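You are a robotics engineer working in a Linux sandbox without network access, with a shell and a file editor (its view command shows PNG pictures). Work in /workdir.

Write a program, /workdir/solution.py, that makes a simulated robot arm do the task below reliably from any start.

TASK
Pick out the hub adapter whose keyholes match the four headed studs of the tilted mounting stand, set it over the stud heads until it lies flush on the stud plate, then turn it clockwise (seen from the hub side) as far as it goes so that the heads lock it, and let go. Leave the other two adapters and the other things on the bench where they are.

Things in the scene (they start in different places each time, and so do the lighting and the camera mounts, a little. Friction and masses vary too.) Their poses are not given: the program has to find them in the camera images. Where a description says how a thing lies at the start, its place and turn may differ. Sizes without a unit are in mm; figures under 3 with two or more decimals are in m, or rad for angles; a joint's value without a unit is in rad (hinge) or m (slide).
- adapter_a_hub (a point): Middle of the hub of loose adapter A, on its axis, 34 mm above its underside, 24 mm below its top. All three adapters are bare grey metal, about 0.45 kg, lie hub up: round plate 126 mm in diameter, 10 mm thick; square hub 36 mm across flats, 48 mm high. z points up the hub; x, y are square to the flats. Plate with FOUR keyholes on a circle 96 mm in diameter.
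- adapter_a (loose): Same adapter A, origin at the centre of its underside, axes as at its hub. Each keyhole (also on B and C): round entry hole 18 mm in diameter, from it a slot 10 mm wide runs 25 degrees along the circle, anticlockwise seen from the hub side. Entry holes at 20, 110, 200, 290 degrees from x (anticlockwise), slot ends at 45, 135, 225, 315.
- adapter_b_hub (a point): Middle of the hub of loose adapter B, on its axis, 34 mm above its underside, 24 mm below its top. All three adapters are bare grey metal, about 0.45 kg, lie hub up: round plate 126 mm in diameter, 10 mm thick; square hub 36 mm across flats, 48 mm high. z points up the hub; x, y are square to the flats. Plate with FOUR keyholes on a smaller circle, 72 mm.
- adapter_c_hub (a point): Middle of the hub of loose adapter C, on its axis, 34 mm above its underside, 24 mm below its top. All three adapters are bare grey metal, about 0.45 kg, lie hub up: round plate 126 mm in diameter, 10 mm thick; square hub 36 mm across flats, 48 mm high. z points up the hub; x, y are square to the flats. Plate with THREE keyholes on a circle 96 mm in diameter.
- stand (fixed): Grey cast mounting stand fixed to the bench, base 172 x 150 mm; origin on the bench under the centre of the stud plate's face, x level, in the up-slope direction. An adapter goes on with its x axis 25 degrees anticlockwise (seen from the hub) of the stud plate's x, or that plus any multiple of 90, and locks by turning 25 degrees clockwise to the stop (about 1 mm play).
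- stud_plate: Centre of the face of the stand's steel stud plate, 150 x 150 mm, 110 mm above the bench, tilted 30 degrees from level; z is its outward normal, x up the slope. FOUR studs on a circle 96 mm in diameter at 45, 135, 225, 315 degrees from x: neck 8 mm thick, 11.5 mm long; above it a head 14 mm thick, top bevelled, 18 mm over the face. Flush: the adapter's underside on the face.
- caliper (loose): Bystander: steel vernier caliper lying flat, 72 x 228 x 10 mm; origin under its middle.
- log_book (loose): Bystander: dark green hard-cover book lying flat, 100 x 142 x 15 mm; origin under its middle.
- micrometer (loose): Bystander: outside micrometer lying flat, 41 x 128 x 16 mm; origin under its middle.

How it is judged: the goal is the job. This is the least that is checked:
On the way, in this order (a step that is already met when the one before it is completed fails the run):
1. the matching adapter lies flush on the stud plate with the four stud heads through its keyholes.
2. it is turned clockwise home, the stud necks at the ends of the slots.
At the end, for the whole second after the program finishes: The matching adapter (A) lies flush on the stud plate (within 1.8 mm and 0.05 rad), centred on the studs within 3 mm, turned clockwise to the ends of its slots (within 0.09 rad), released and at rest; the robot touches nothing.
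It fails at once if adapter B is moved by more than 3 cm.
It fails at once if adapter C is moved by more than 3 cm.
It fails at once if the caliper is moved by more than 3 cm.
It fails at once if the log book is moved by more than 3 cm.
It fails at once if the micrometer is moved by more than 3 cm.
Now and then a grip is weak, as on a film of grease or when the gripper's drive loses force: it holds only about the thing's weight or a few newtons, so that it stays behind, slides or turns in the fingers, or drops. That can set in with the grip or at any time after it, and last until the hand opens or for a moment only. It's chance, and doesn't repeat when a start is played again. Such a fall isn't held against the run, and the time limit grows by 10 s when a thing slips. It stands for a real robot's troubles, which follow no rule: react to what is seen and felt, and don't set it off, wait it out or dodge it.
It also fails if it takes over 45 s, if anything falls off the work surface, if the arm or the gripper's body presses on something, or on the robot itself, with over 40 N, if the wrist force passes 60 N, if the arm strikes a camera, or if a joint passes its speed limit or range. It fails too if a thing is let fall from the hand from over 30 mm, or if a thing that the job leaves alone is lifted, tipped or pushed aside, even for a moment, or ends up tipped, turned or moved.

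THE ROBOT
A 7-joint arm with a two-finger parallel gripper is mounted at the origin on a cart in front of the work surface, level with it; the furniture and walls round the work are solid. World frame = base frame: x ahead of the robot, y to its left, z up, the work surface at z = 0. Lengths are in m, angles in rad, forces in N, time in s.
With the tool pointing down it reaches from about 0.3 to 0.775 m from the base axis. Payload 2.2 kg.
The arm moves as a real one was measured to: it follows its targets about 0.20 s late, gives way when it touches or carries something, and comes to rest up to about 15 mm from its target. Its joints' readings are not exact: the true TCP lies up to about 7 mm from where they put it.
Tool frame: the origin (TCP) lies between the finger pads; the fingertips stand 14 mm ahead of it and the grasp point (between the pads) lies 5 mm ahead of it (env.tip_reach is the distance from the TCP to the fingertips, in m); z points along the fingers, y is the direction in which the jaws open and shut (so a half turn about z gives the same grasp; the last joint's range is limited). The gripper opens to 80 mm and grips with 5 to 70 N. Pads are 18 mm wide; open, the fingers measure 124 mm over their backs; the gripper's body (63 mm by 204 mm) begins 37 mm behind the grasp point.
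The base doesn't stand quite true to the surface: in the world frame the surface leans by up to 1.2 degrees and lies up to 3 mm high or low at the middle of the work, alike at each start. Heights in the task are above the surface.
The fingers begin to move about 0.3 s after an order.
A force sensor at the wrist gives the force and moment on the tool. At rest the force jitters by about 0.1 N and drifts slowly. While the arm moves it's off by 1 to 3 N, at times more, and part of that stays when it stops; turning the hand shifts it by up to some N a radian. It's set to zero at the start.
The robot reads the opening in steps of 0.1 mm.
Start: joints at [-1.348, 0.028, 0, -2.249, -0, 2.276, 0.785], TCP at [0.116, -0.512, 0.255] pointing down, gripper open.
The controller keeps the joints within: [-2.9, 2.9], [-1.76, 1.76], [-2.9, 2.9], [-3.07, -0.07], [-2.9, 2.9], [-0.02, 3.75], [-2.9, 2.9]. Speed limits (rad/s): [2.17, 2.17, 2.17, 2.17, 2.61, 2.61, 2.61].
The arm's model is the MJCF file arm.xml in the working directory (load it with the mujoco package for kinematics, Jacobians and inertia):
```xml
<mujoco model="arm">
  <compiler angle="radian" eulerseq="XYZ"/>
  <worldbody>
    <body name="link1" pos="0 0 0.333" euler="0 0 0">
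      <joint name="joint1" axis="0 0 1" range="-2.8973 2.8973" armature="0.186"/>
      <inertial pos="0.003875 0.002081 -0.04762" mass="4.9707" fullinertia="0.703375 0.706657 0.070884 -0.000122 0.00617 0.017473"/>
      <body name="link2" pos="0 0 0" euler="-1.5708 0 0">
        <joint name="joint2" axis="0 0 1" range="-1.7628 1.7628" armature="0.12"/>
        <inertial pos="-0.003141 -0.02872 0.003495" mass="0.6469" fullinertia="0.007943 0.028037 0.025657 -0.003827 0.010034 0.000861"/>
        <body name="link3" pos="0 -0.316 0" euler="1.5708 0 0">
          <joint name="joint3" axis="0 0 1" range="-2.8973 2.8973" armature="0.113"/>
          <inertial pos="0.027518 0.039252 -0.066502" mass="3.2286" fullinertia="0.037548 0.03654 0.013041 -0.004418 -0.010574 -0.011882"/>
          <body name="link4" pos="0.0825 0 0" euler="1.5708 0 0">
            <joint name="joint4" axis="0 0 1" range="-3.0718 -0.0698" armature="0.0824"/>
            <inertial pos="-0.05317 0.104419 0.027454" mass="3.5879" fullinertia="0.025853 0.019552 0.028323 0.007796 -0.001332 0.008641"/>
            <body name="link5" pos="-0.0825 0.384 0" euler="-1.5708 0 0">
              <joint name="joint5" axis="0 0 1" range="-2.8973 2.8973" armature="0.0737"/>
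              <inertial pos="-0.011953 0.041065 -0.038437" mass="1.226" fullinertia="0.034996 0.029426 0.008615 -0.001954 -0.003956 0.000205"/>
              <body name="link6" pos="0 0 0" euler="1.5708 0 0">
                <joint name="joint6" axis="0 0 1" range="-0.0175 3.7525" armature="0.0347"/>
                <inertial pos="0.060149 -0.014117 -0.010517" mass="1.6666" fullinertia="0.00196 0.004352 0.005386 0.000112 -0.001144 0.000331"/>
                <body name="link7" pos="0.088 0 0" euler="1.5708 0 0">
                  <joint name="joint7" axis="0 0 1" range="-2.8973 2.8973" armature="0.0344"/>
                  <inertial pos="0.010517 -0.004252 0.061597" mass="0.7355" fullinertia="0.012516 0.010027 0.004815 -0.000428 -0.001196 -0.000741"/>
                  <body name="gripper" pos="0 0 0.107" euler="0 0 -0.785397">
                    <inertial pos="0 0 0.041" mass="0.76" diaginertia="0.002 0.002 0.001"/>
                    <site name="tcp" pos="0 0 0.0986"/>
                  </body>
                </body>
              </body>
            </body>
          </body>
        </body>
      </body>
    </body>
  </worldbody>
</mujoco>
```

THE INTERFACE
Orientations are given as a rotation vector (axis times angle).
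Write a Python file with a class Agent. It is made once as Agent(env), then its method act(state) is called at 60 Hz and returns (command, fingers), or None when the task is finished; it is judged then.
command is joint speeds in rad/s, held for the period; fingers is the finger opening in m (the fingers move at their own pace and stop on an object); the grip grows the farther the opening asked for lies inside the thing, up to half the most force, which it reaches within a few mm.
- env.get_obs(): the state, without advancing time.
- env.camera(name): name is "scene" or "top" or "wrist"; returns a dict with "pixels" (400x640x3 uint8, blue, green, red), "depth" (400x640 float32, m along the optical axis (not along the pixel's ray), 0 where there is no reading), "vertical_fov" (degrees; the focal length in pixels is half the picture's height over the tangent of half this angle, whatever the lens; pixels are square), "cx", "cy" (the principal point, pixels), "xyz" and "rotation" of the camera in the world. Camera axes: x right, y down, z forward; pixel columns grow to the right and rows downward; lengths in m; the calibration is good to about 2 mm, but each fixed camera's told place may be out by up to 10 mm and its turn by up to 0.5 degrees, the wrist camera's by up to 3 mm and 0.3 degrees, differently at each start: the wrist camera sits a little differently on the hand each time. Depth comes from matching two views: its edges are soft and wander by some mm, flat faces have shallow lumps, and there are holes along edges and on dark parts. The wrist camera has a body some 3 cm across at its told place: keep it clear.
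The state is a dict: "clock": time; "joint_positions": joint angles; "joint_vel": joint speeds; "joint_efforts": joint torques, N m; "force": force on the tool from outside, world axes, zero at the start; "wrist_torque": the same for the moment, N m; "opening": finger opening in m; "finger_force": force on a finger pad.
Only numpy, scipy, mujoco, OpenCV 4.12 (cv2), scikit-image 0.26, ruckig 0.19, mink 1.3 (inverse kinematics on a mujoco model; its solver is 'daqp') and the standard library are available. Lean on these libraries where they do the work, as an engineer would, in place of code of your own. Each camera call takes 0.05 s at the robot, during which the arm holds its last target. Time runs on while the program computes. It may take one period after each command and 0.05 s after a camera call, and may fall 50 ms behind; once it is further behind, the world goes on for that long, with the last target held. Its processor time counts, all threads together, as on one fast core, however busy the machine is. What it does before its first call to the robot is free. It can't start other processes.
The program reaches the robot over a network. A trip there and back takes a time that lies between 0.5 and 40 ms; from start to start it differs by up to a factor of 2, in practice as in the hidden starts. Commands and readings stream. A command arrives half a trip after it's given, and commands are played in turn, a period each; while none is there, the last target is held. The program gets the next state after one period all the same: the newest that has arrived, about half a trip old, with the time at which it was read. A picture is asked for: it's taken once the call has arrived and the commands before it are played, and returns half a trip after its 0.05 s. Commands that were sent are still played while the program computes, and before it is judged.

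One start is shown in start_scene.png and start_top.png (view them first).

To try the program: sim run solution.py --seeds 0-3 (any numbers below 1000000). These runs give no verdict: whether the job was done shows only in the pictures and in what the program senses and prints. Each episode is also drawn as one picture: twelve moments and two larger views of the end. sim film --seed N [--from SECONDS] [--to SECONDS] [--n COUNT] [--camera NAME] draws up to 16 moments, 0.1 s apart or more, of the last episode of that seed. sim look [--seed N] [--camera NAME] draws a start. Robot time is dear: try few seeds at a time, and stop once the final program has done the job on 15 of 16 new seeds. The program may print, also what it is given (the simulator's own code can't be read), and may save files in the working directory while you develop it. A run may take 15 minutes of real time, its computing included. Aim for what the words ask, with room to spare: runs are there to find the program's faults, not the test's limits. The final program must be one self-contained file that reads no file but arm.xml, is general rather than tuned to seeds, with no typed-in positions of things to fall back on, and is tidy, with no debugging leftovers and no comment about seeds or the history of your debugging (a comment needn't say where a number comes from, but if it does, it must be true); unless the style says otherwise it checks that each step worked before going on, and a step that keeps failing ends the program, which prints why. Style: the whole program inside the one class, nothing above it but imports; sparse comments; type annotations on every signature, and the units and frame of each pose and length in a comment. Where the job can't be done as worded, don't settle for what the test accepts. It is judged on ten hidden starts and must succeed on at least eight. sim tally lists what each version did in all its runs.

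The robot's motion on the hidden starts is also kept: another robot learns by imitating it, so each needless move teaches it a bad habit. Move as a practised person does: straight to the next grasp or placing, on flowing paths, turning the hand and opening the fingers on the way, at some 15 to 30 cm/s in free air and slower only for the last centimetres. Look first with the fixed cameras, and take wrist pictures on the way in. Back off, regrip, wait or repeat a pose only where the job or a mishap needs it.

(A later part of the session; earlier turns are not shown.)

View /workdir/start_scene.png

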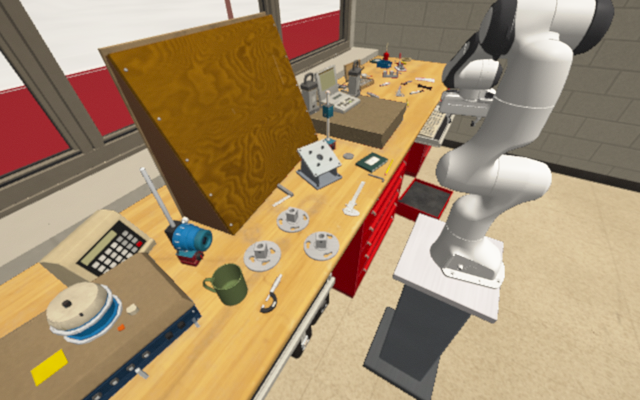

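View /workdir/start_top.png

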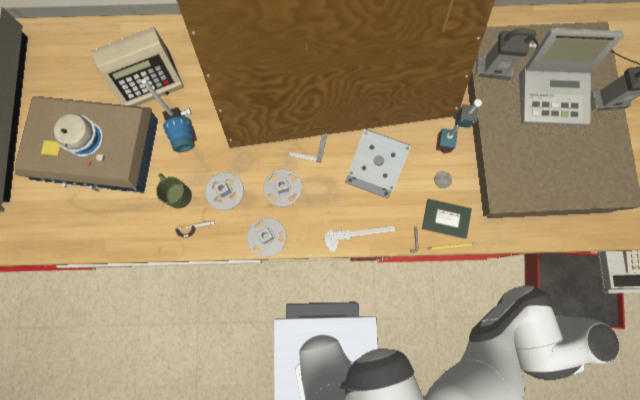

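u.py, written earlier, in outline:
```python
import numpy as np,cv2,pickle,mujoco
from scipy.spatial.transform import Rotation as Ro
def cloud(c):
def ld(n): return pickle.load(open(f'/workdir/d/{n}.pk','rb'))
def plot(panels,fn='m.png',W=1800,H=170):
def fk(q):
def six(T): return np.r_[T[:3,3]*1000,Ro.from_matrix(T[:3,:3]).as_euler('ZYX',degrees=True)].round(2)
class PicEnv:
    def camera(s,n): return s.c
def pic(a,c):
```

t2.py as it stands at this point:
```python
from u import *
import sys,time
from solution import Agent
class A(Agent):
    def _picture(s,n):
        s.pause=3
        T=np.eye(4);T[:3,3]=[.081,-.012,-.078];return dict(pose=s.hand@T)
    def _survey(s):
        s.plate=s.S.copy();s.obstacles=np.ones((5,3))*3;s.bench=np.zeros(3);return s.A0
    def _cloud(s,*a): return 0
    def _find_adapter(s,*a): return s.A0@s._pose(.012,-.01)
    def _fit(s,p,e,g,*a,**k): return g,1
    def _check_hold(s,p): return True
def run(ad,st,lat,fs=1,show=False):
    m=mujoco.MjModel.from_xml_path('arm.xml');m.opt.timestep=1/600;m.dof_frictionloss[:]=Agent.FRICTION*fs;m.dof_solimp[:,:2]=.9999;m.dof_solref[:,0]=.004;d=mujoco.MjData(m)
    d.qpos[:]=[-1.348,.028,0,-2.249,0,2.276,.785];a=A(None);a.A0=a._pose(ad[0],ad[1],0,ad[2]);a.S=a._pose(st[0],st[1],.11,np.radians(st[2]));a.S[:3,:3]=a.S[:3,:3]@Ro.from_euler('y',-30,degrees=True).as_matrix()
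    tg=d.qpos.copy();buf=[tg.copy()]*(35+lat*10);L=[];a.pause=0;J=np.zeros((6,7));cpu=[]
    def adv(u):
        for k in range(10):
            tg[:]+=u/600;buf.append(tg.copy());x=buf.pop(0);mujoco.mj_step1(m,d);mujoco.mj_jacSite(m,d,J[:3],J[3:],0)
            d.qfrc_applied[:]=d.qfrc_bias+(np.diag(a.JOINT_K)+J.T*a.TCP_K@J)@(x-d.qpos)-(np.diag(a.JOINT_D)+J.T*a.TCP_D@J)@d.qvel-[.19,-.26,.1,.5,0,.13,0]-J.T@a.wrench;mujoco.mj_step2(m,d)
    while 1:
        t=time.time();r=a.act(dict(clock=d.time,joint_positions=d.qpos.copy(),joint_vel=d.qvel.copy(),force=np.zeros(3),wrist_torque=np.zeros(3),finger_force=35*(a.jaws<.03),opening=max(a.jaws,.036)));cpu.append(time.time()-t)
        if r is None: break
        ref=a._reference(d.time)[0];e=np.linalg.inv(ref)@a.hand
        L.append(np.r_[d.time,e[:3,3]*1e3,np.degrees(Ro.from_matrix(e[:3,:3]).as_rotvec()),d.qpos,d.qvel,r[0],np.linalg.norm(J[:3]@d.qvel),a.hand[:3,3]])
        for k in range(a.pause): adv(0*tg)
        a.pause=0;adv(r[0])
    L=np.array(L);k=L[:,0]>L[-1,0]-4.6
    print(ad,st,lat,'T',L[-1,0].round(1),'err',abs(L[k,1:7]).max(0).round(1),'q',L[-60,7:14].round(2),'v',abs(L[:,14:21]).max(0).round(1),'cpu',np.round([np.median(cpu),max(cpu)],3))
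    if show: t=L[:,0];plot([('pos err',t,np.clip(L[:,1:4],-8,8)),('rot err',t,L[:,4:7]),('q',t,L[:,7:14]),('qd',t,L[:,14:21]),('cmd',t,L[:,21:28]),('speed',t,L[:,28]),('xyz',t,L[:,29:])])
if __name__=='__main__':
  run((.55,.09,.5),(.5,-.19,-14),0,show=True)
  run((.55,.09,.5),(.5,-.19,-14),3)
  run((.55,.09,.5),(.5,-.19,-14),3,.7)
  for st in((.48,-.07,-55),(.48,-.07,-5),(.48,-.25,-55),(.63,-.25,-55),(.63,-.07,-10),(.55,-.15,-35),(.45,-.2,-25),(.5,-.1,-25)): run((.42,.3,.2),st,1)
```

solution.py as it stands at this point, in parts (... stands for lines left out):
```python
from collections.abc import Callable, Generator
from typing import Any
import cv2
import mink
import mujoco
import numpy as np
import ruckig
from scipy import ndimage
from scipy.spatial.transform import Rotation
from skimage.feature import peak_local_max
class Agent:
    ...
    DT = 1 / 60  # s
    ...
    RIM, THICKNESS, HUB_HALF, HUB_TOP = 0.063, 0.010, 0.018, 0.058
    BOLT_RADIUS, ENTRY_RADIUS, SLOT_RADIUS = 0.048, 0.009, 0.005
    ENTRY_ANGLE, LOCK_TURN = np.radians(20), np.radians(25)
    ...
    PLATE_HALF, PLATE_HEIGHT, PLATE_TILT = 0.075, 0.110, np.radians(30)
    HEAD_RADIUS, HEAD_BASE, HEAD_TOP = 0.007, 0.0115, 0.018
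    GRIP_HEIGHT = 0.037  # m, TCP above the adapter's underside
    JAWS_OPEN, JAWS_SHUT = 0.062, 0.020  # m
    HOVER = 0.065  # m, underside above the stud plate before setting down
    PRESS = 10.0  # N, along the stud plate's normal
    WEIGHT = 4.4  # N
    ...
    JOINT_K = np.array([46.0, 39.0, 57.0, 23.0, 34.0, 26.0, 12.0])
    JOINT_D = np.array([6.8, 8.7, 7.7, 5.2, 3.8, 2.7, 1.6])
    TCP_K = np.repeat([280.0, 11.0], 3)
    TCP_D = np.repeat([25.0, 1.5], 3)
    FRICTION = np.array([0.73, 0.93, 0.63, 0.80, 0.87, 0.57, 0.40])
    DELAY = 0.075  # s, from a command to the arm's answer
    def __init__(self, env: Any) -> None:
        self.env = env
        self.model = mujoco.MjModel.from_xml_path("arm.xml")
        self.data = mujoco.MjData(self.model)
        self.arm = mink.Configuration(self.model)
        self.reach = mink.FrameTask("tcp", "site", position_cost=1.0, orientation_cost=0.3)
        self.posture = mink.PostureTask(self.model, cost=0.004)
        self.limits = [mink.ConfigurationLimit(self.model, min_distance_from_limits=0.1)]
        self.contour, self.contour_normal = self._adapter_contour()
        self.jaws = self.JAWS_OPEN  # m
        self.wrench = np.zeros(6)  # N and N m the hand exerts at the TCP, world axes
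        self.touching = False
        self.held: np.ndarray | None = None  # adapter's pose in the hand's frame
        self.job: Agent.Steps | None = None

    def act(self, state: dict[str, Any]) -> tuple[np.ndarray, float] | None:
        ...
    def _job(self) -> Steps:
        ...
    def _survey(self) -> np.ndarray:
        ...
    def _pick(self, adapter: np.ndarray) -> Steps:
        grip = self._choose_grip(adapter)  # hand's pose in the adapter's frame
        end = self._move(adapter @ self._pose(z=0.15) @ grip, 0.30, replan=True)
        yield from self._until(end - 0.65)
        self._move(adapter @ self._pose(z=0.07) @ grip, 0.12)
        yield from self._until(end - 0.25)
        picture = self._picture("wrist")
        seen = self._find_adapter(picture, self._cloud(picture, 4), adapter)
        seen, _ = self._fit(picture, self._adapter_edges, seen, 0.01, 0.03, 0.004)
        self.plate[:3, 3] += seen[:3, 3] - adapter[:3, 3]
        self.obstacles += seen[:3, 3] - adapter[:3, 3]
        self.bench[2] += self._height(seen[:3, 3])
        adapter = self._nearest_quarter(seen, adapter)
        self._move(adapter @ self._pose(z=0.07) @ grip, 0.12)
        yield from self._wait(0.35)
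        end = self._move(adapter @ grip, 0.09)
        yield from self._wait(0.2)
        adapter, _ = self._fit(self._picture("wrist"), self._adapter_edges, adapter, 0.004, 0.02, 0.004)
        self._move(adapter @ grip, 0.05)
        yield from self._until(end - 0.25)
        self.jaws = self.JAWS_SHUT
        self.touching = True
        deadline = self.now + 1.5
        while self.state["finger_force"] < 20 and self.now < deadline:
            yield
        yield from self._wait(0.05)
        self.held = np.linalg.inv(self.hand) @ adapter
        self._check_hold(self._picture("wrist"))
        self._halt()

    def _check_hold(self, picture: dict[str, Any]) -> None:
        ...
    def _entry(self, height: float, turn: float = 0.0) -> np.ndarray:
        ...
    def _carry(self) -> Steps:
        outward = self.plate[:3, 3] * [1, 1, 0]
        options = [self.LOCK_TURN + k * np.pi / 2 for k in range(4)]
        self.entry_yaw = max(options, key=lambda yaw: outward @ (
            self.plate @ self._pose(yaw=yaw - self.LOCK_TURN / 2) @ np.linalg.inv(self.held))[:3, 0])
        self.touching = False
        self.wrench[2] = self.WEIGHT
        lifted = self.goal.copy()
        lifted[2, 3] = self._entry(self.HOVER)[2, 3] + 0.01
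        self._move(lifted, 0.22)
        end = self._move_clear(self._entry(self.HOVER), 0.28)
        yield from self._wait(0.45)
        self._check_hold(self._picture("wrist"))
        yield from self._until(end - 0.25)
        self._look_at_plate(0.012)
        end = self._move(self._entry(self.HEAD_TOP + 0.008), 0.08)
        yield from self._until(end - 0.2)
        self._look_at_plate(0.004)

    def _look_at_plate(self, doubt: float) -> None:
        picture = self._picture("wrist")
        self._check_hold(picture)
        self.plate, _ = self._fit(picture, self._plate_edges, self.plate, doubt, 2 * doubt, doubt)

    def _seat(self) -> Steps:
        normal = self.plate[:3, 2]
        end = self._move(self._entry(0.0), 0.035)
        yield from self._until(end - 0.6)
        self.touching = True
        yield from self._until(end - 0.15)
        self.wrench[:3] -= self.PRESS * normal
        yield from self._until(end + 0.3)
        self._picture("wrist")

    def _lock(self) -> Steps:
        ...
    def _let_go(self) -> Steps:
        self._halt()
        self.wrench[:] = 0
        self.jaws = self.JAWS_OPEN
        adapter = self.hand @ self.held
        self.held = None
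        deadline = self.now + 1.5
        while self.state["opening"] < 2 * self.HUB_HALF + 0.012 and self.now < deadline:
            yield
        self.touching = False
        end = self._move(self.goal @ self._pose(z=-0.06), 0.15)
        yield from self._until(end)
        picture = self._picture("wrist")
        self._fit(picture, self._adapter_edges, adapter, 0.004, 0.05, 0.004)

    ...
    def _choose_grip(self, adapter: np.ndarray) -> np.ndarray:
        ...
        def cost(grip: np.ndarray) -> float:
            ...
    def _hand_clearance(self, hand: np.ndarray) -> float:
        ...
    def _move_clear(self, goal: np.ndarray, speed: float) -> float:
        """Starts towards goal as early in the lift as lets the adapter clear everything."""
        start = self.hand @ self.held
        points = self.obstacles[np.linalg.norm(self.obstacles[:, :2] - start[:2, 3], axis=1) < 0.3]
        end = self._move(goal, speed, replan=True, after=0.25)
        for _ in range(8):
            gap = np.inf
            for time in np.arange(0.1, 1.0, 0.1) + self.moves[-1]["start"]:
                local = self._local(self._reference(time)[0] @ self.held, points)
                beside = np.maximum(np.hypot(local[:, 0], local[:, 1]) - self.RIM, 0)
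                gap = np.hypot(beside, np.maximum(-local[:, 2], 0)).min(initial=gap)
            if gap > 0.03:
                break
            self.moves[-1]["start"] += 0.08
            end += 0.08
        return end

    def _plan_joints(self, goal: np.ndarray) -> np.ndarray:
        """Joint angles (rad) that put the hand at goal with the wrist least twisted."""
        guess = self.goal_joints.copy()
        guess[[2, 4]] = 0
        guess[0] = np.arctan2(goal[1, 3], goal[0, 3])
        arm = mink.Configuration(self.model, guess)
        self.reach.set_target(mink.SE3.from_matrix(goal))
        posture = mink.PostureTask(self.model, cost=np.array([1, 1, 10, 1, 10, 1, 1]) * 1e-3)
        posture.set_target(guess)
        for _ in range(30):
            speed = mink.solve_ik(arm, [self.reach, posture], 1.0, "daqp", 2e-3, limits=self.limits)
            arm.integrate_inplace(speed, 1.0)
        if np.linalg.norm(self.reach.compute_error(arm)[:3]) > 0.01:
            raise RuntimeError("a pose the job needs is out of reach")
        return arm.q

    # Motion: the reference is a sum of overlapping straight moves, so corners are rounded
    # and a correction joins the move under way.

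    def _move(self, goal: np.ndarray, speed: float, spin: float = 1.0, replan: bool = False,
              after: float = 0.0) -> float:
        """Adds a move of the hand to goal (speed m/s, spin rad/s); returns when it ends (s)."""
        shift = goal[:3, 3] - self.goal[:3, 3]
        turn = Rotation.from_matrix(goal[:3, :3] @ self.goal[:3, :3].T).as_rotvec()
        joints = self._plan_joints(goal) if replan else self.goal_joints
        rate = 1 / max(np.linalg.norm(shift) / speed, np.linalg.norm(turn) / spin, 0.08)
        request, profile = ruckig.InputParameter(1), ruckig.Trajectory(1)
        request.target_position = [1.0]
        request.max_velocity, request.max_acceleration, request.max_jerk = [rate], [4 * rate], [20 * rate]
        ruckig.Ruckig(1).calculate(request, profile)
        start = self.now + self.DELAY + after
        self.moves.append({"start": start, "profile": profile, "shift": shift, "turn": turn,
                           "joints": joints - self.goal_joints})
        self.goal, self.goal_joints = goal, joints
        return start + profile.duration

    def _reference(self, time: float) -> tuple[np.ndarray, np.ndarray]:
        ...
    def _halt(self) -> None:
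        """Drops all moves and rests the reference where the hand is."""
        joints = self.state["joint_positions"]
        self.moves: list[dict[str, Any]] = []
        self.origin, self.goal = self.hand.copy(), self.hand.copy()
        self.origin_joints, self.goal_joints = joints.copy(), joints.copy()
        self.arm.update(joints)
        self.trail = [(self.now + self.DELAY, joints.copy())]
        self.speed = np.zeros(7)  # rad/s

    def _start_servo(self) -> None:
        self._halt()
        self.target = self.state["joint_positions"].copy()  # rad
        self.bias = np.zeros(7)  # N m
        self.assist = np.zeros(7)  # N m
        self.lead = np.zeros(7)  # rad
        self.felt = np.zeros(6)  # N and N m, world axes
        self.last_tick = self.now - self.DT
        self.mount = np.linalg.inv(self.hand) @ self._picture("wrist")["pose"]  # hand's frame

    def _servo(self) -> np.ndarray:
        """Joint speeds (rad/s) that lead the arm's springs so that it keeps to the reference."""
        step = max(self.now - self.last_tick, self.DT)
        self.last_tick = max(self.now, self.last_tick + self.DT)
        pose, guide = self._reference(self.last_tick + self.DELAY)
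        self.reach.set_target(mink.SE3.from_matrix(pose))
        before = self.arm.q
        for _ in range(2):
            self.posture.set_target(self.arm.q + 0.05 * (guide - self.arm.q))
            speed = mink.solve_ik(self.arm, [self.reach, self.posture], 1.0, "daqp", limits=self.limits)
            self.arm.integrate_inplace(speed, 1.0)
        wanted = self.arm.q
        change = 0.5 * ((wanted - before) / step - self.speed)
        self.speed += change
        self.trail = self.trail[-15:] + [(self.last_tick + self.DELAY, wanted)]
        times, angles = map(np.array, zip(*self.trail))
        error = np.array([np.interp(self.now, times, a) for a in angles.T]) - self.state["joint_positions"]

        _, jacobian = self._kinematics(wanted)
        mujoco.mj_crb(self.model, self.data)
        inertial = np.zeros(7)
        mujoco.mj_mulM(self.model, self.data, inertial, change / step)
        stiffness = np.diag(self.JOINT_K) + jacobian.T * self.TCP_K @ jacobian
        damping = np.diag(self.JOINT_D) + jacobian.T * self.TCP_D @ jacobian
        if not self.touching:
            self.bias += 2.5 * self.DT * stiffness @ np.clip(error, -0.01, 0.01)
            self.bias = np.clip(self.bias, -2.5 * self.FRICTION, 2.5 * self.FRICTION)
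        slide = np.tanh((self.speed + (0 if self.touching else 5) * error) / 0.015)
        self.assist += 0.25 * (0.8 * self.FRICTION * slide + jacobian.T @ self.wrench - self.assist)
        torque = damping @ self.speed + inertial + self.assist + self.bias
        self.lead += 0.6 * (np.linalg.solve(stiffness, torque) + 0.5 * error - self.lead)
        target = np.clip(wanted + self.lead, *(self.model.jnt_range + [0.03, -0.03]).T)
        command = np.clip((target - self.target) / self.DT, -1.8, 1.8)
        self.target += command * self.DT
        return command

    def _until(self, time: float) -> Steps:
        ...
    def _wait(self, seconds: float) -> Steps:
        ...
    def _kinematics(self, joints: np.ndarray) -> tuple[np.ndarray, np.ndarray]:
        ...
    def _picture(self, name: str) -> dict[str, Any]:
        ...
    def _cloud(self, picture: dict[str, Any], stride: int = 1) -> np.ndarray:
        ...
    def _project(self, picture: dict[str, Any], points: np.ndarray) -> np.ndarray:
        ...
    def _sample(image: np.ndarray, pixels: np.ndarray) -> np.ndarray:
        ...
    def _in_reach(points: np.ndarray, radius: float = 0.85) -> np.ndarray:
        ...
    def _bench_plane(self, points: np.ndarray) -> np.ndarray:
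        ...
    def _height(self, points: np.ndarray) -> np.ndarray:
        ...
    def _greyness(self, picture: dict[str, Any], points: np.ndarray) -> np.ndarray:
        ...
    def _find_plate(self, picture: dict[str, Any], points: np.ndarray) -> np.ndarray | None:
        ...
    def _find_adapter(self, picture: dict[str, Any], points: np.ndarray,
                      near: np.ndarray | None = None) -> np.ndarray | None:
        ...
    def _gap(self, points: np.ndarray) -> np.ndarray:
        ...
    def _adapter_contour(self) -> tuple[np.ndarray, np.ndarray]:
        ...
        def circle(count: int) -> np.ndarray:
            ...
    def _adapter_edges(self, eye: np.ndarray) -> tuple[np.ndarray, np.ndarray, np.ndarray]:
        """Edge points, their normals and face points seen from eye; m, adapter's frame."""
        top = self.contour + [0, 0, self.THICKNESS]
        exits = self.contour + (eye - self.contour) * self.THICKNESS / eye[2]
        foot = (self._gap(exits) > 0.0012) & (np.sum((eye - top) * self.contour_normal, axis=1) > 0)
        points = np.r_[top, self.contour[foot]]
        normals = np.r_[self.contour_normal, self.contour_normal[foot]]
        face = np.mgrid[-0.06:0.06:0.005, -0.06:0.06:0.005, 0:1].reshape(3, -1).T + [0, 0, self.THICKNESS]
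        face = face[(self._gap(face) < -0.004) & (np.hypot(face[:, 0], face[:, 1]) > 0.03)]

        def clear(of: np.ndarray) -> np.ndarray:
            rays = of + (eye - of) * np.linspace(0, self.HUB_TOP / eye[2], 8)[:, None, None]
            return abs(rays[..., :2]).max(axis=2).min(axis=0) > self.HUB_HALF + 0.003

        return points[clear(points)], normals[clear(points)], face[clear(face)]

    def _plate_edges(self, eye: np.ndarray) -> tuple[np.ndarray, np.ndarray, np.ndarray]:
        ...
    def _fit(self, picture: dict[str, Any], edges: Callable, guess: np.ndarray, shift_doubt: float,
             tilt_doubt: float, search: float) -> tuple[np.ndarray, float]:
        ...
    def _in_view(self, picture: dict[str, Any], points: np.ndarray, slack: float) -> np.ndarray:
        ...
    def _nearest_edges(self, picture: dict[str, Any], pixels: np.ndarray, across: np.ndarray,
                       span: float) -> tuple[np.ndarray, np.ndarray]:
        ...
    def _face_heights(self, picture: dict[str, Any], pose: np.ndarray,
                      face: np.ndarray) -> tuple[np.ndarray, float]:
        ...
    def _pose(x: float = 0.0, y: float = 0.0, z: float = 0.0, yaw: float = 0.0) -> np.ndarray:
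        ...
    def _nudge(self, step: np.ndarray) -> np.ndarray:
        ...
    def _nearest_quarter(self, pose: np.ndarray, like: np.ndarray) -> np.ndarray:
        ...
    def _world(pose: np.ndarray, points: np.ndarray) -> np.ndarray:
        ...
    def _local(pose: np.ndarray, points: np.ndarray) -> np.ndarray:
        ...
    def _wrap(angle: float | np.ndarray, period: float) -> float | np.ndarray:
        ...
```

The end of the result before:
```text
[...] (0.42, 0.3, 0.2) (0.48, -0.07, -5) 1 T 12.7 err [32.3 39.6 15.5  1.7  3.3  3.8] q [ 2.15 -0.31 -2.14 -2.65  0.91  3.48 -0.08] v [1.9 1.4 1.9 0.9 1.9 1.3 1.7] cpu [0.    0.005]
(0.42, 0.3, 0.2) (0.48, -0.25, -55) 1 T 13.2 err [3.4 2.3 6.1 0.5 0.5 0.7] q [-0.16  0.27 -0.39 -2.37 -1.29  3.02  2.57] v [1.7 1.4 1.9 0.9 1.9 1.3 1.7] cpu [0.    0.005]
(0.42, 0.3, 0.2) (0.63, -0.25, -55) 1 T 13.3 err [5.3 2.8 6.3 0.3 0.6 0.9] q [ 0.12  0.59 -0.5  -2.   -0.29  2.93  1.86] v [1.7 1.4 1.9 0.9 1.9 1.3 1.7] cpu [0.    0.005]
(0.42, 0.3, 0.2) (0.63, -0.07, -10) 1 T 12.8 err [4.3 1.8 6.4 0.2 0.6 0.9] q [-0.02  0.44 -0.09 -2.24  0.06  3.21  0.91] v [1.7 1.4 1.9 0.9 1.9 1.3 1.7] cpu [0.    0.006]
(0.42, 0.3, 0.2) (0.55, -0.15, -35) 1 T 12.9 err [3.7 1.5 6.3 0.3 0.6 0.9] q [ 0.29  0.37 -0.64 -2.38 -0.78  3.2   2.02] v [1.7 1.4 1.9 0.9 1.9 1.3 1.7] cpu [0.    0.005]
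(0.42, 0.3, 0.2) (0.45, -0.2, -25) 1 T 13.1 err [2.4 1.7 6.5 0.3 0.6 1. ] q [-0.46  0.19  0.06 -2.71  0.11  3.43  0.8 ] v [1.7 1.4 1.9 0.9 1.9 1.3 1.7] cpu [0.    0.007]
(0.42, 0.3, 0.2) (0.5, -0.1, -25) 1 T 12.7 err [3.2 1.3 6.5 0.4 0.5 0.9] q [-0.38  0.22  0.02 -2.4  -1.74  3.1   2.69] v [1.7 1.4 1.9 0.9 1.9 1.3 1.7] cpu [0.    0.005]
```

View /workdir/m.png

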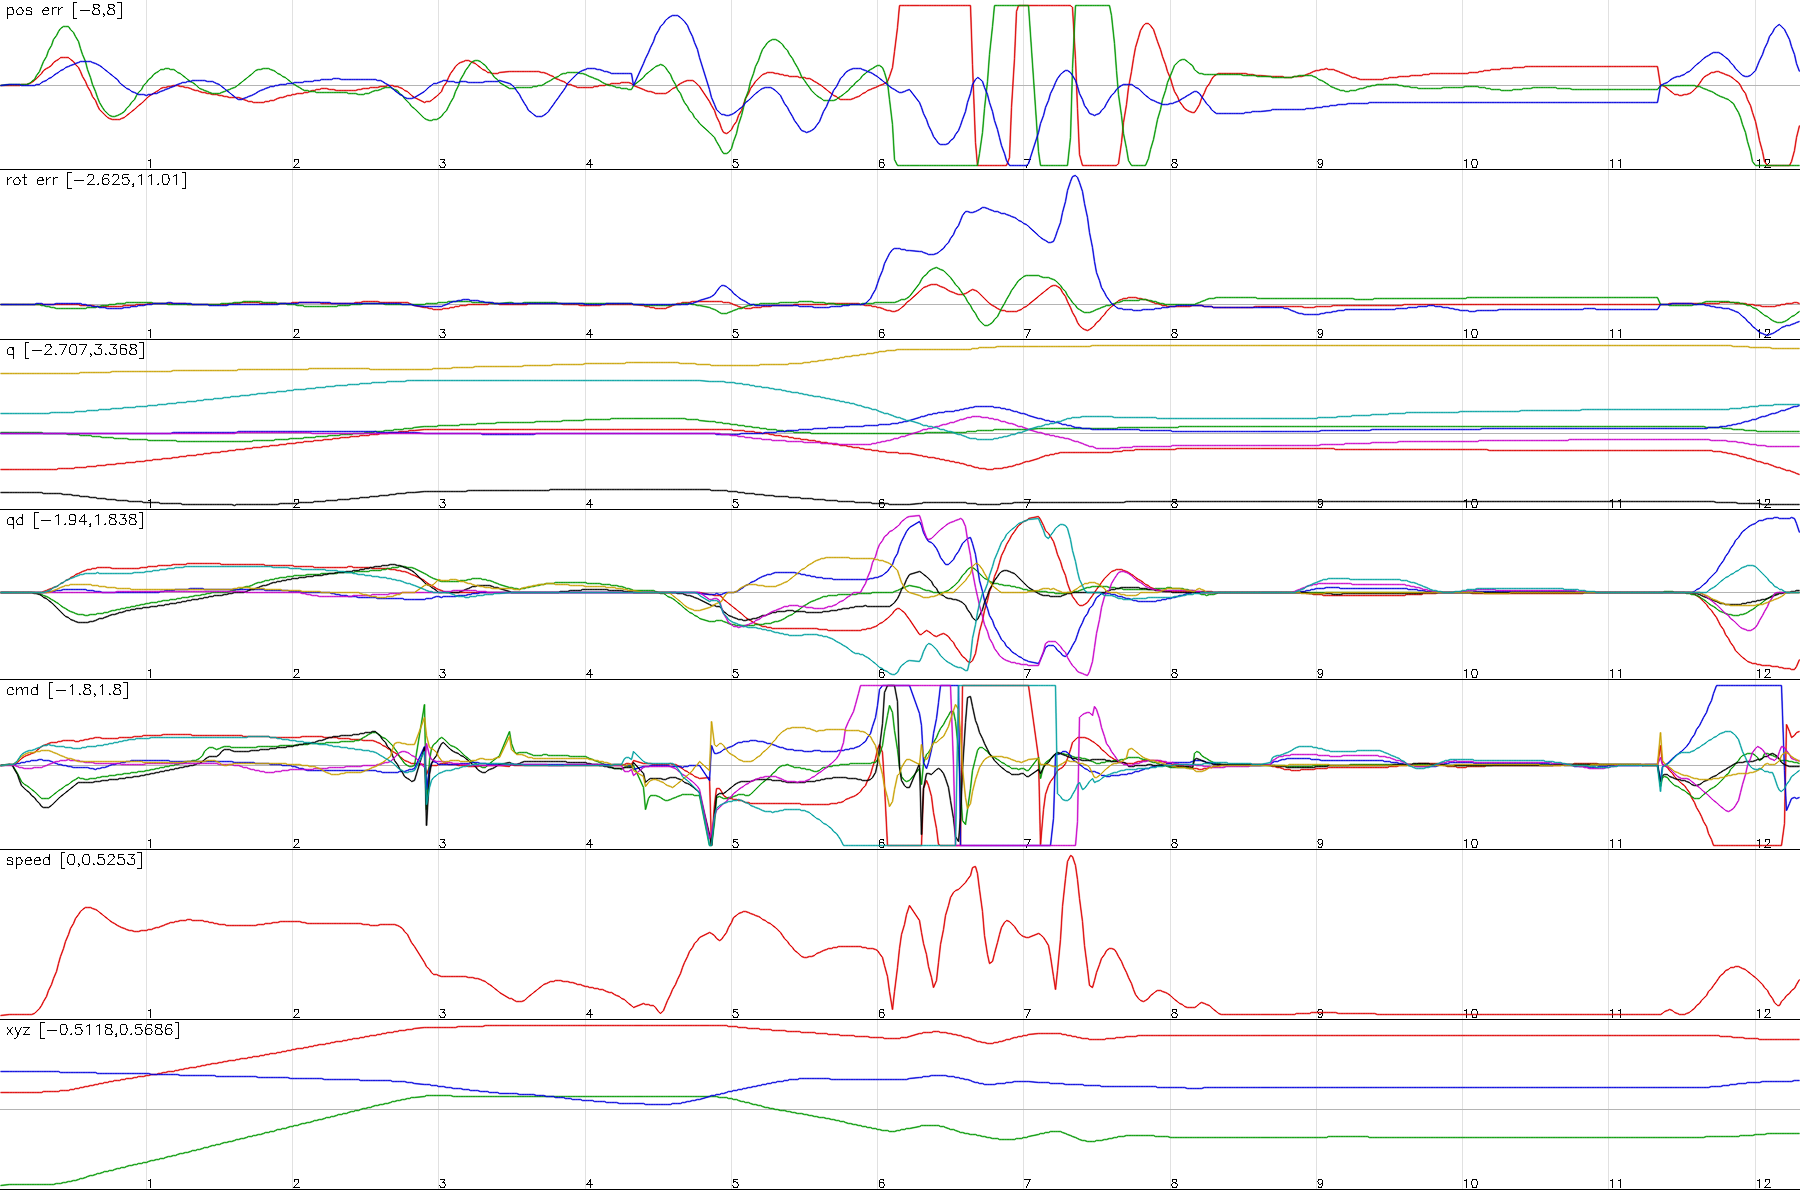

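```bash
cd /workdir; cat > t3.py <<'E'
from u import *
from solution import Agent
a=Agent(None)
def ik(T,q,W=np.ones(7),n=60):
    q=q.copy()
    for i in range(n):
        p,R,J=fk(q);e=np.r_[T[:3,3]-p,Ro.from_matrix(T[:3,:3]@R.T).as_rotvec()];d=(J*W).T@np.linalg.solve((J*W)@J.T+1e-6*np.eye(6),e);q+=d*min(1,.3/abs(d).max())
    return q,np.linalg.norm(e),J
for st in((.48,-.07,-5),(.5,-.19,-14),(.5,-.1,-25),(.48,-.07,-55),(.55,-.15,-35),(.62,-.22,-45)):
    S=a._pose(st[0],st[1],.11,np.radians(st[2]));S[:3,:3]=S[:3,:3]@Ro.from_euler('y',-30,degrees=True).as_matrix()
    H=lambda h:S@a._pose(z=.037+h,yaw=.436)@np.diag([1.,-1,-1,1]);print(st)
    for q7 in np.arange(-1.5,2.9,.35):
        q,e,J=ik(H(.01),np.array([np.arctan2(st[1],st[0]),.3,0,-2.4,.5-q7,3,q7]),np.r_[np.ones(6),0])
        if e>1e-4 or abs(q[2])>1.8: continue
        r=q
        for h in(.03,.05,.065): r=ik(H(h),r,n=10)[0]
        print('  ',q.round(2),np.linalg.svd(J*np.repeat([1,.3],3)[:,None])[1][-1].round(3),np.linalg.norm(r-q).round(2))
E
python t3.py
```

```text
(0.48, -0.07, -5)
   [ 0.7   0.16 -0.65 -2.5   2.03  3.13 -1.5 ] 0.029 1.53
   [ 1.41  0.49 -1.34 -2.58  1.88  2.81 -1.15] 0.067 0.85
   [-1.22  0.38  1.29 -2.67  1.11  3.56 -0.8 ] 0.046 2.35
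   [-1.13  0.24  1.15 -2.74  0.79  3.47 -0.45] 0.041 2.47
   [-0.99  0.16  0.92 -2.79  0.42  3.44 -0.1 ] 0.032 2.68
   [-0.61  0.11  0.44 -2.81  0.01  3.43  0.25] 0.03 1.71
   [ 0.05  0.11 -0.31 -2.79 -0.4   3.44  0.6 ] 0.029 0.33
   [ 0.49  0.17 -0.82 -2.74 -0.78  3.47  0.95] 0.028 1.48
   [ 0.74  0.29 -1.13 -2.67 -1.1   3.56  1.3 ] 0.037 1.18
   [ 0.95  0.65 -1.37 -2.59 -1.26  3.86  1.65] 0.063 0.5
   [ 1.02  1.39 -1.54 -2.5  -1.13  4.47  2.  ] 0.124 0.22
   [-0.84  0.19  0.5  -2.43 -2.28  3.21  2.35] 0.022 2.33
   [-0.6   0.18  0.3  -2.37 -2.56  3.25  2.7 ] 0.021 0.49
(0.5, -0.19, -14)
   [-0.65  0.26  0.47 -2.35  1.83  3.27 -1.5 ] 0.011 1.13
   [ 0.9   0.46 -1.12 -2.44  1.76  2.82 -1.15] 0.064 0.96
   [-1.06  0.3   0.87 -2.53  1.07  3.38 -0.8 ] 0.024 0.4
   [-1.02  0.26  0.77 -2.6   0.71  3.37 -0.45] 0.033 1.65
   [-0.94  0.23  0.61 -2.64  0.31  3.36 -0.1 ] 0.036 1.82
   [-0.8   0.21  0.39 -2.65 -0.09  3.36  0.25] 0.034 1.89
   [-0.63  0.21  0.13 -2.62 -0.5   3.36  0.6 ] 0.026 1.99
   [-0.46  0.22 -0.1  -2.57 -0.88  3.37  0.95] 0.018 2.2
   [-0.27  0.25 -0.33 -2.49 -1.23  3.4   1.3 ] 0.012 2.56
   [-1.26  0.32  0.66 -2.4  -1.72  3.15  1.65] 0.024 1.55
   [-0.71  0.28  0.11 -2.31 -1.97  3.3   2.  ] 0.013 1.1
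   [-0.64  0.29  0.08 -2.23 -2.28  3.32  2.35] 0.022 0.57
   [-0.63  0.3   0.13 -2.17 -2.59  3.33  2.7 ] 0.032 0.26
(0.5, -0.1, -25)
   [ 0.48  0.29 -0.45 -2.3   2.32  3.31 -1.5 ] 0.025 0.27
   [ 0.57  0.28 -0.5  -2.38  2.02  3.29 -1.15] 0.016 0.84
   [-1.01  0.53  1.14 -2.46  1.38  3.81 -0.8 ] 0.057 0.51
   [-0.01  0.21  0.1  -2.55  1.27  3.43 -0.45] 0.013 1.28
   [ 0.34  0.2  -0.29 -2.63  0.92  3.38 -0.1 ] 0.017 1.9
   [ 0.56  0.2  -0.57 -2.69  0.54  3.37  0.25] 0.027 1.67
   [ 0.73  0.22 -0.83 -2.72  0.13  3.36  0.6 ] 0.037 1.57
   [ 0.82  0.25 -1.02 -2.71 -0.28  3.36  0.95] 0.045 1.49
   [ 0.86  0.29 -1.13 -2.67 -0.68  3.37  1.3 ] 0.05 1.48
   [ 0.86  0.34 -1.2  -2.6  -1.05  3.39  1.65] 0.04 1.53
   [ 0.9   0.46 -1.28 -2.52 -1.36  3.48  2.  ] 0.024 0.87
   [ 0.45  0.23 -0.8  -2.43 -1.83  3.24  2.35] 0.013 0.94
   [ 0.56  0.29 -0.89 -2.35 -2.13  3.3   2.7 ] 0.024 0.9
(0.48, -0.07, -55)
   [ 0.89  0.54 -0.84 -2.11  2.96  3.57 -1.5 ] 0.09 0.28
   [ 0.73  0.46 -0.59 -2.14  2.6   3.59 -1.15] 0.069 0.21
   [ 0.4   0.39 -0.18 -2.2   2.23  3.68 -0.8 ] 0.058 0.21
   [-0.89  0.95  1.25 -2.29  1.46  4.43 -0.45] 0.125 0.2
   [ 1.56  0.9  -1.32 -2.58  1.19  2.77  0.6 ] 0.083 0.41
   [ 1.48  0.62 -1.29 -2.65  0.68  2.99  0.95] 0.088 0.49
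   [ 1.44  0.51 -1.34 -2.68  0.21  3.04  1.3 ] 0.09 0.56
   [ 1.41  0.43 -1.4  -2.68 -0.26  3.04  1.65] 0.08 0.68
   [ 1.32  0.31 -1.39 -2.64 -0.73  2.98  2.  ] 0.063 0.99
   [-0.43  0.07  0.33 -2.57 -1.26  2.71  2.35] 0.074 0.42
(0.55, -0.15, -35)
   [ 0.06  0.43 -0.11 -2.03  2.35  3.47 -1.5 ] 0.04 0.21
   [-0.22  0.42  0.24 -2.11  1.96  3.55 -1.15] 0.033 0.34
   [ 0.77  0.46 -0.81 -2.39  1.15  3.14 -0.1 ] 0.035 0.74
   [ 0.63  0.39 -0.71 -2.46  0.72  3.22  0.25] 0.042 0.81
   [ 0.59  0.36 -0.73 -2.51  0.3   3.24  0.6 ] 0.053 0.82
   [ 0.56  0.35 -0.79 -2.52 -0.12  3.24  0.95] 0.058 0.8
   [ 0.5   0.34 -0.8  -2.49 -0.54  3.23  1.3 ] 0.05 0.68
   [ 0.35  0.31 -0.71 -2.43 -0.96  3.19  1.65] 0.033 0.31
   [ 0.75  0.78 -1.25 -2.15 -1.74  3.67  2.7 ] 0.048 0.34
(0.62, -0.22, -45)
   [-0.34  0.7   0.26 -1.58  2.25  3.75 -1.5 ] 0.067 0.18
   [ 0.66  0.72 -0.89 -2.12  0.95  2.94  0.25] 0.077 0.36
   [ 0.47  0.58 -0.72 -2.18  0.46  3.05  0.6 ] 0.082 0.39
   [ 0.32  0.52 -0.63 -2.2   0.01  3.07  0.95] 0.083 0.36
   [ 0.14  0.47 -0.5  -2.18 -0.43  3.05  1.3 ] 0.068 0.26
   [-0.24  0.43 -0.14 -2.12 -0.91  2.95  1.65] 0.06 0.23
```

```bash
cd /workdir; python - <<'E'
s=open('solution.py').read()
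def rep(a,b):
    global s
    assert s.count(a)==1,a
    s=s.replace(a,b)
def block(a,b,new):
    global s
    i=s.index(a);j=s.index(b,i);s=s[:i]+new+s[j:]
rep('orientation_cost=0.3)','orientation_cost=0.15)')
rep('cost=0.004)','cost=1.0)')
block('    def _plan_joints','    # Motion:','''    def _solve(self, goal: np.ndarray, near: np.ndarray, pull: float | np.ndarray,
               start: np.ndarray | None = None, rounds: int = 8) -> np.ndarray:
        """Joint angles (rad) for the hand's pose goal, drawn towards near by pull (m/rad)."""
        self.arm.update(near if start is None else start)
        self.reach.set_target(mink.SE3.from_matrix(goal))
        self.posture.set_target(near)
        self.posture.set_cost(pull)
        for _ in range(rounds):
            step = mink.solve_ik(self.arm, [self.reach, self.posture], 1.0, "daqp", limits=self.limits)
            self.arm.integrate_inplace(step, 0.4 / max(abs(step).max(), 0.4))
            if abs(step).max() < 1e-3:
                break
        return self.arm.q

    def _plan_joints(self, goal: np.ndarray) -> np.ndarray:
        """Joint angles (rad) for goal that need little travel and keep clear of singular poses."""
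        bearing = np.arctan2(goal[1, 3], goal[0, 3])
        spin = self._wrap(bearing - np.arctan2(goal[1, 0], goal[0, 0]) + np.pi / 4, 2 * np.pi)
        upright = goal[2, 2] < -0.98
        best, least = None, np.inf
        for roll in [0.0] if upright else np.linspace(-1.2, 1.2, 9):
            guess = np.array([bearing, 0.3, 0.0, -2.3, roll, 2.9, np.clip(spin - roll, -2.7, 2.7)])
            joints = self._solve(goal, guess, np.array([1, 1, 1, 1, 50, 1, 1]) * 1e-3, rounds=12)
            joints = self._solve(goal, joints, 0.003)
            hand, jacobian = self._kinematics(joints)
            if not np.allclose(hand, goal, atol=0.004):
                continue
            backing = self._solve(goal @ self._pose(z=-0.04), joints, 0.01, rounds=4) - joints
            agility = np.linalg.svd(jacobian * np.repeat([1, 0.3], 3)[:, None], compute_uv=False)[-1]
            room = (self.model.jnt_range[:, 1] - [0, 0, 0, 0, 0, 0, self.LOCK_TURN] - joints).min()
            cost = (np.linalg.norm(joints - self.goal_joints) + 0.05 / agility + 1.5 * np.linalg.norm(backing)
                    + 20 * max(0.0, 0.25 - room))
            if cost < least:
                best, least = joints, cost
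        if best is None:
            raise RuntimeError("a pose the job needs is out of reach")
        return best

''')
block('    def _move(self','        shift = goal','''    def _move(self, goal: np.ndarray, speed: float, spin: float = 1.0,
              joints: np.ndarray | None = None, after: float = 0.0) -> float:
        """Adds a move of the hand to goal (speed m/s, spin rad/s); returns when it ends (s)."""
        if joints is None:
            joints = self._solve(goal, self.goal_joints, 0.004)
        goal = self._kinematics(joints)[0]
''')
rep('''        joints = self._plan_joints(goal) if replan else self.goal_joints
''','')
rep('np.linalg.norm(turn) / spin, 0.08)','np.linalg.norm(turn) / spin,\n                       abs(joints - self.goal_joints).max() / 1.0, 0.08)')
rep('''        end = self._move(adapter @ self._pose(z=0.15) @ grip, 0.30, replan=True)
''','''        above = adapter @ self._pose(z=0.15) @ grip
        end = self._move(above, 0.30, joints=self._plan_joints(above))
''')
rep('end = self._move(goal, speed, replan=True, after=0.25)','end = self._move(goal, speed, joints=self._solve(goal, self.seated, 0.02), after=0.25)')
rep('''        self.touching = False
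        self.wrench[2] = self.WEIGHT
''','''        self.seated = self._plan_joints(self._entry(0.0))  # rad
        yield
        self.touching = False
        self.wrench[2] = self.WEIGHT
''')
rep('''        end = self._move(self._entry(self.HEAD_TOP + 0.008), 0.08)
''','''        end = self._lower(self.HEAD_TOP + 0.008, 0.08)
''')
rep('end = self._move(self._entry(0.0), 0.035)','end = self._lower(0.0, 0.035)')
rep('''    def _look_at_plate''','''    def _lower(self, height: float, speed: float) -> float:
        """Moves the adapter to height (m) over the face at speed (m/s); returns when it ends (s)."""
        self.seated = self._solve(self._entry(0.0), self.seated, 0.003)
        return self._move(self._entry(height), speed, joints=self._solve(self._entry(height), self.seated, 0.01))

    def _look_at_plate''')
rep('end = self._move(self.goal @ self._pose(z=-0.06), 0.15)','away = self.goal @ self._pose(z=-0.06)\n        end = self._move(away, 0.15, joints=self._solve(away, self.goal_joints, 0.02))')
block('        self.reach.set_target(mink.SE3.from_matrix(pose))','        change =','''        before = self.trail[-1][1]
        wanted = self._solve(pose, guide, 0.06, start=before, rounds=2)
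''')
rep('        self.arm.update(joints)\n        self.trail','        self.trail')
rep('''        target = np.clip(wanted + self.lead,''','''        self.arrears = 0.75 * (self.arrears + self.speed * (step - self.DT))
        target = np.clip(wanted + self.lead - self.arrears,''')
rep('''        self.felt = np.zeros(6)''','''        self.arrears = np.zeros(7)  # rad, travel missed while a picture was taken
        self.felt = np.zeros(6)''')
rep('''        top = self.contour + [0, 0, self.THICKNESS]
''','''        top = self.contour + [0, 0, self.THICKNESS]
        top[np.hypot(top[:, 0], top[:, 1]) > self.RIM - 1e-4, 2] -= 0.001  # the rim is chamfered
''')
open('solution.py','w').write(s)
s=open('t2.py').read()
rep("a.hand[:3,3]])","a.hand[:3,3],six(np.linalg.inv(a.S@a._pose(yaw=.436))@a.hand@(a.held if a.held is not None else np.eye(4)*1.))])")
rep("k=L[:,0]>L[-1,0]-4.6","i=np.flatnonzero((L[:,0]>5)&(L[:,34]<22)&(np.hypot(L[:,32],L[:,33])<50))[0];k=slice(i,i+45)")
rep("abs(L[k,1:7]).max(0).round(1)","abs(L[k][:,[32,33,36,37]]).max(0).round(1),L[k][-1,[32,33,36,37]].round(1)")
rep("L[:,29:])","L[:,29:32])")
open('t2.py','w').write(s)
E
OMP_NUM_THREADS=1 python t2.py
```

View /workdir/m.png

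```text
(0.55, 0.09, 0.5) (0.5, -0.19, -14) 0 T 12.5 err [13.   5.8  0.8  0.1] [13.  -4.5  0.1 -0. ] q [-0.68  0.27  0.28 -2.58 -0.08  3.36  0.77] v [0.7 0.7 0.2 0.6 0.5 0.7 1.2] cpu [0.001 0.017]
(0.55, 0.09, 0.5) (0.5, -0.19, -14) 3 T 12.5 err [11.7  7.1  0.7  0.2] [10.5 -6.5  0.2  0.1] q [-0.67  0.28  0.27 -2.57 -0.08  3.37  0.77] v [0.7 0.8 0.3 0.6 0.6 0.8 1.2] cpu [0.001 0.016]
(0.55, 0.09, 0.5) (0.5, -0.19, -14) 3 T 12.5 err [13.8  8.8  0.9  0.4] [10.7 -6.2  0.2 -0. ] q [-0.67  0.28  0.28 -2.57 -0.08  3.36  0.77] v [0.7 0.7 0.3 0.6 0.6 0.8 1.2] cpu [0.    0.011]
(0.42, 0.3, 0.2) (0.48, -0.07, -55) 1 T 13.0 err [16.2  1.9  0.2  0.2] [14.8  1.1 -0.1  0.1] q [ 1.32  0.58 -1.19 -2.61  0.53  3.05  1.55] v [1.6 1.2 1.7 0.8 1.8 0.9 1.2] cpu [0.001 0.013]
(0.42, 0.3, 0.2) (0.48, -0.07, -5) 1 T 12.7 err [ 8.9 12.5  0.1  0.5] [  8.7 -10.2  -0.1  -0. ] q [-0.28  0.18  0.06 -2.73 -0.19  3.44  0.94] v [0.9 0.9 0.2 0.8 0.5 0.8 0.7] cpu [0.001 0.029]
(0.42, 0.3, 0.2) (0.48, -0.25, -55) 1 T 13.3 err [15.2  2.3  0.2  0.2] [13.9  0.4 -0.  -0.1] q [ 0.52  0.43 -0.86 -2.52  0.25  3.22  1.35] v [1.5 1.2 1.7 0.8 1.5 1.3 0.8] cpu [0.    0.013]
(0.42, 0.3, 0.2) (0.63, -0.25, -55) 1 T 13.4 err [15.2  2.2  0.2  0.2] [13.2  0.5  0.1  0. ] q [ 0.34  0.68 -0.68 -2.01  0.21  2.95  1.49] v [0.9 0.7 0.6 0.8 0.3 0.5 0.4] cpu [0.   0.01]
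(0.42, 0.3, 0.2) (0.63, -0.07, -10) 1 T 12.9 err [10.4 11.9  0.1  0.1] [  9.2 -10.6   0.   -0. ] q [-0.03  0.44 -0.09 -2.24 -0.06  3.21  1.  ] v [0.9 0.7 0.2 0.8 0.5 0.7 0.4] cpu [0.001 0.01 ]
(0.42, 0.3, 0.2) (0.55, -0.15, -35) 1 T 12.9 err [13.7  6.5  0.1  0.2] [12.9 -5.4 -0.   0.1] q [ 0.42  0.4  -0.65 -2.44 -0.05  3.24  1.39] v [0.9 0.7 0.8 0.8 0.5 0.6 0.3] cpu [0.    0.011]
(0.42, 0.3, 0.2) (0.45, -0.2, -25) 1 T 13.1 err [12.5  7.6  0.2  0.4] [11.2 -7.  -0.1  0. ] q [-0.21  0.2  -0.25 -2.7  -0.17  3.44  1.05] v [0.9 1.  0.3 0.8 0.4 0.7 0.5] cpu [0.    0.012]
(0.42, 0.3, 0.2) (0.5, -0.1, -25) 1 T 12.7 err [15.3  9.5  0.4  1.3] [12.1 -6.1 -0.1  0.2] q [ 0.55  0.29 -0.72 -2.65 -0.08  3.38  1.29] v [0.9 0.9 0.7 0.8 1.1 0.6 0.7] cpu [0.    0.011]
```

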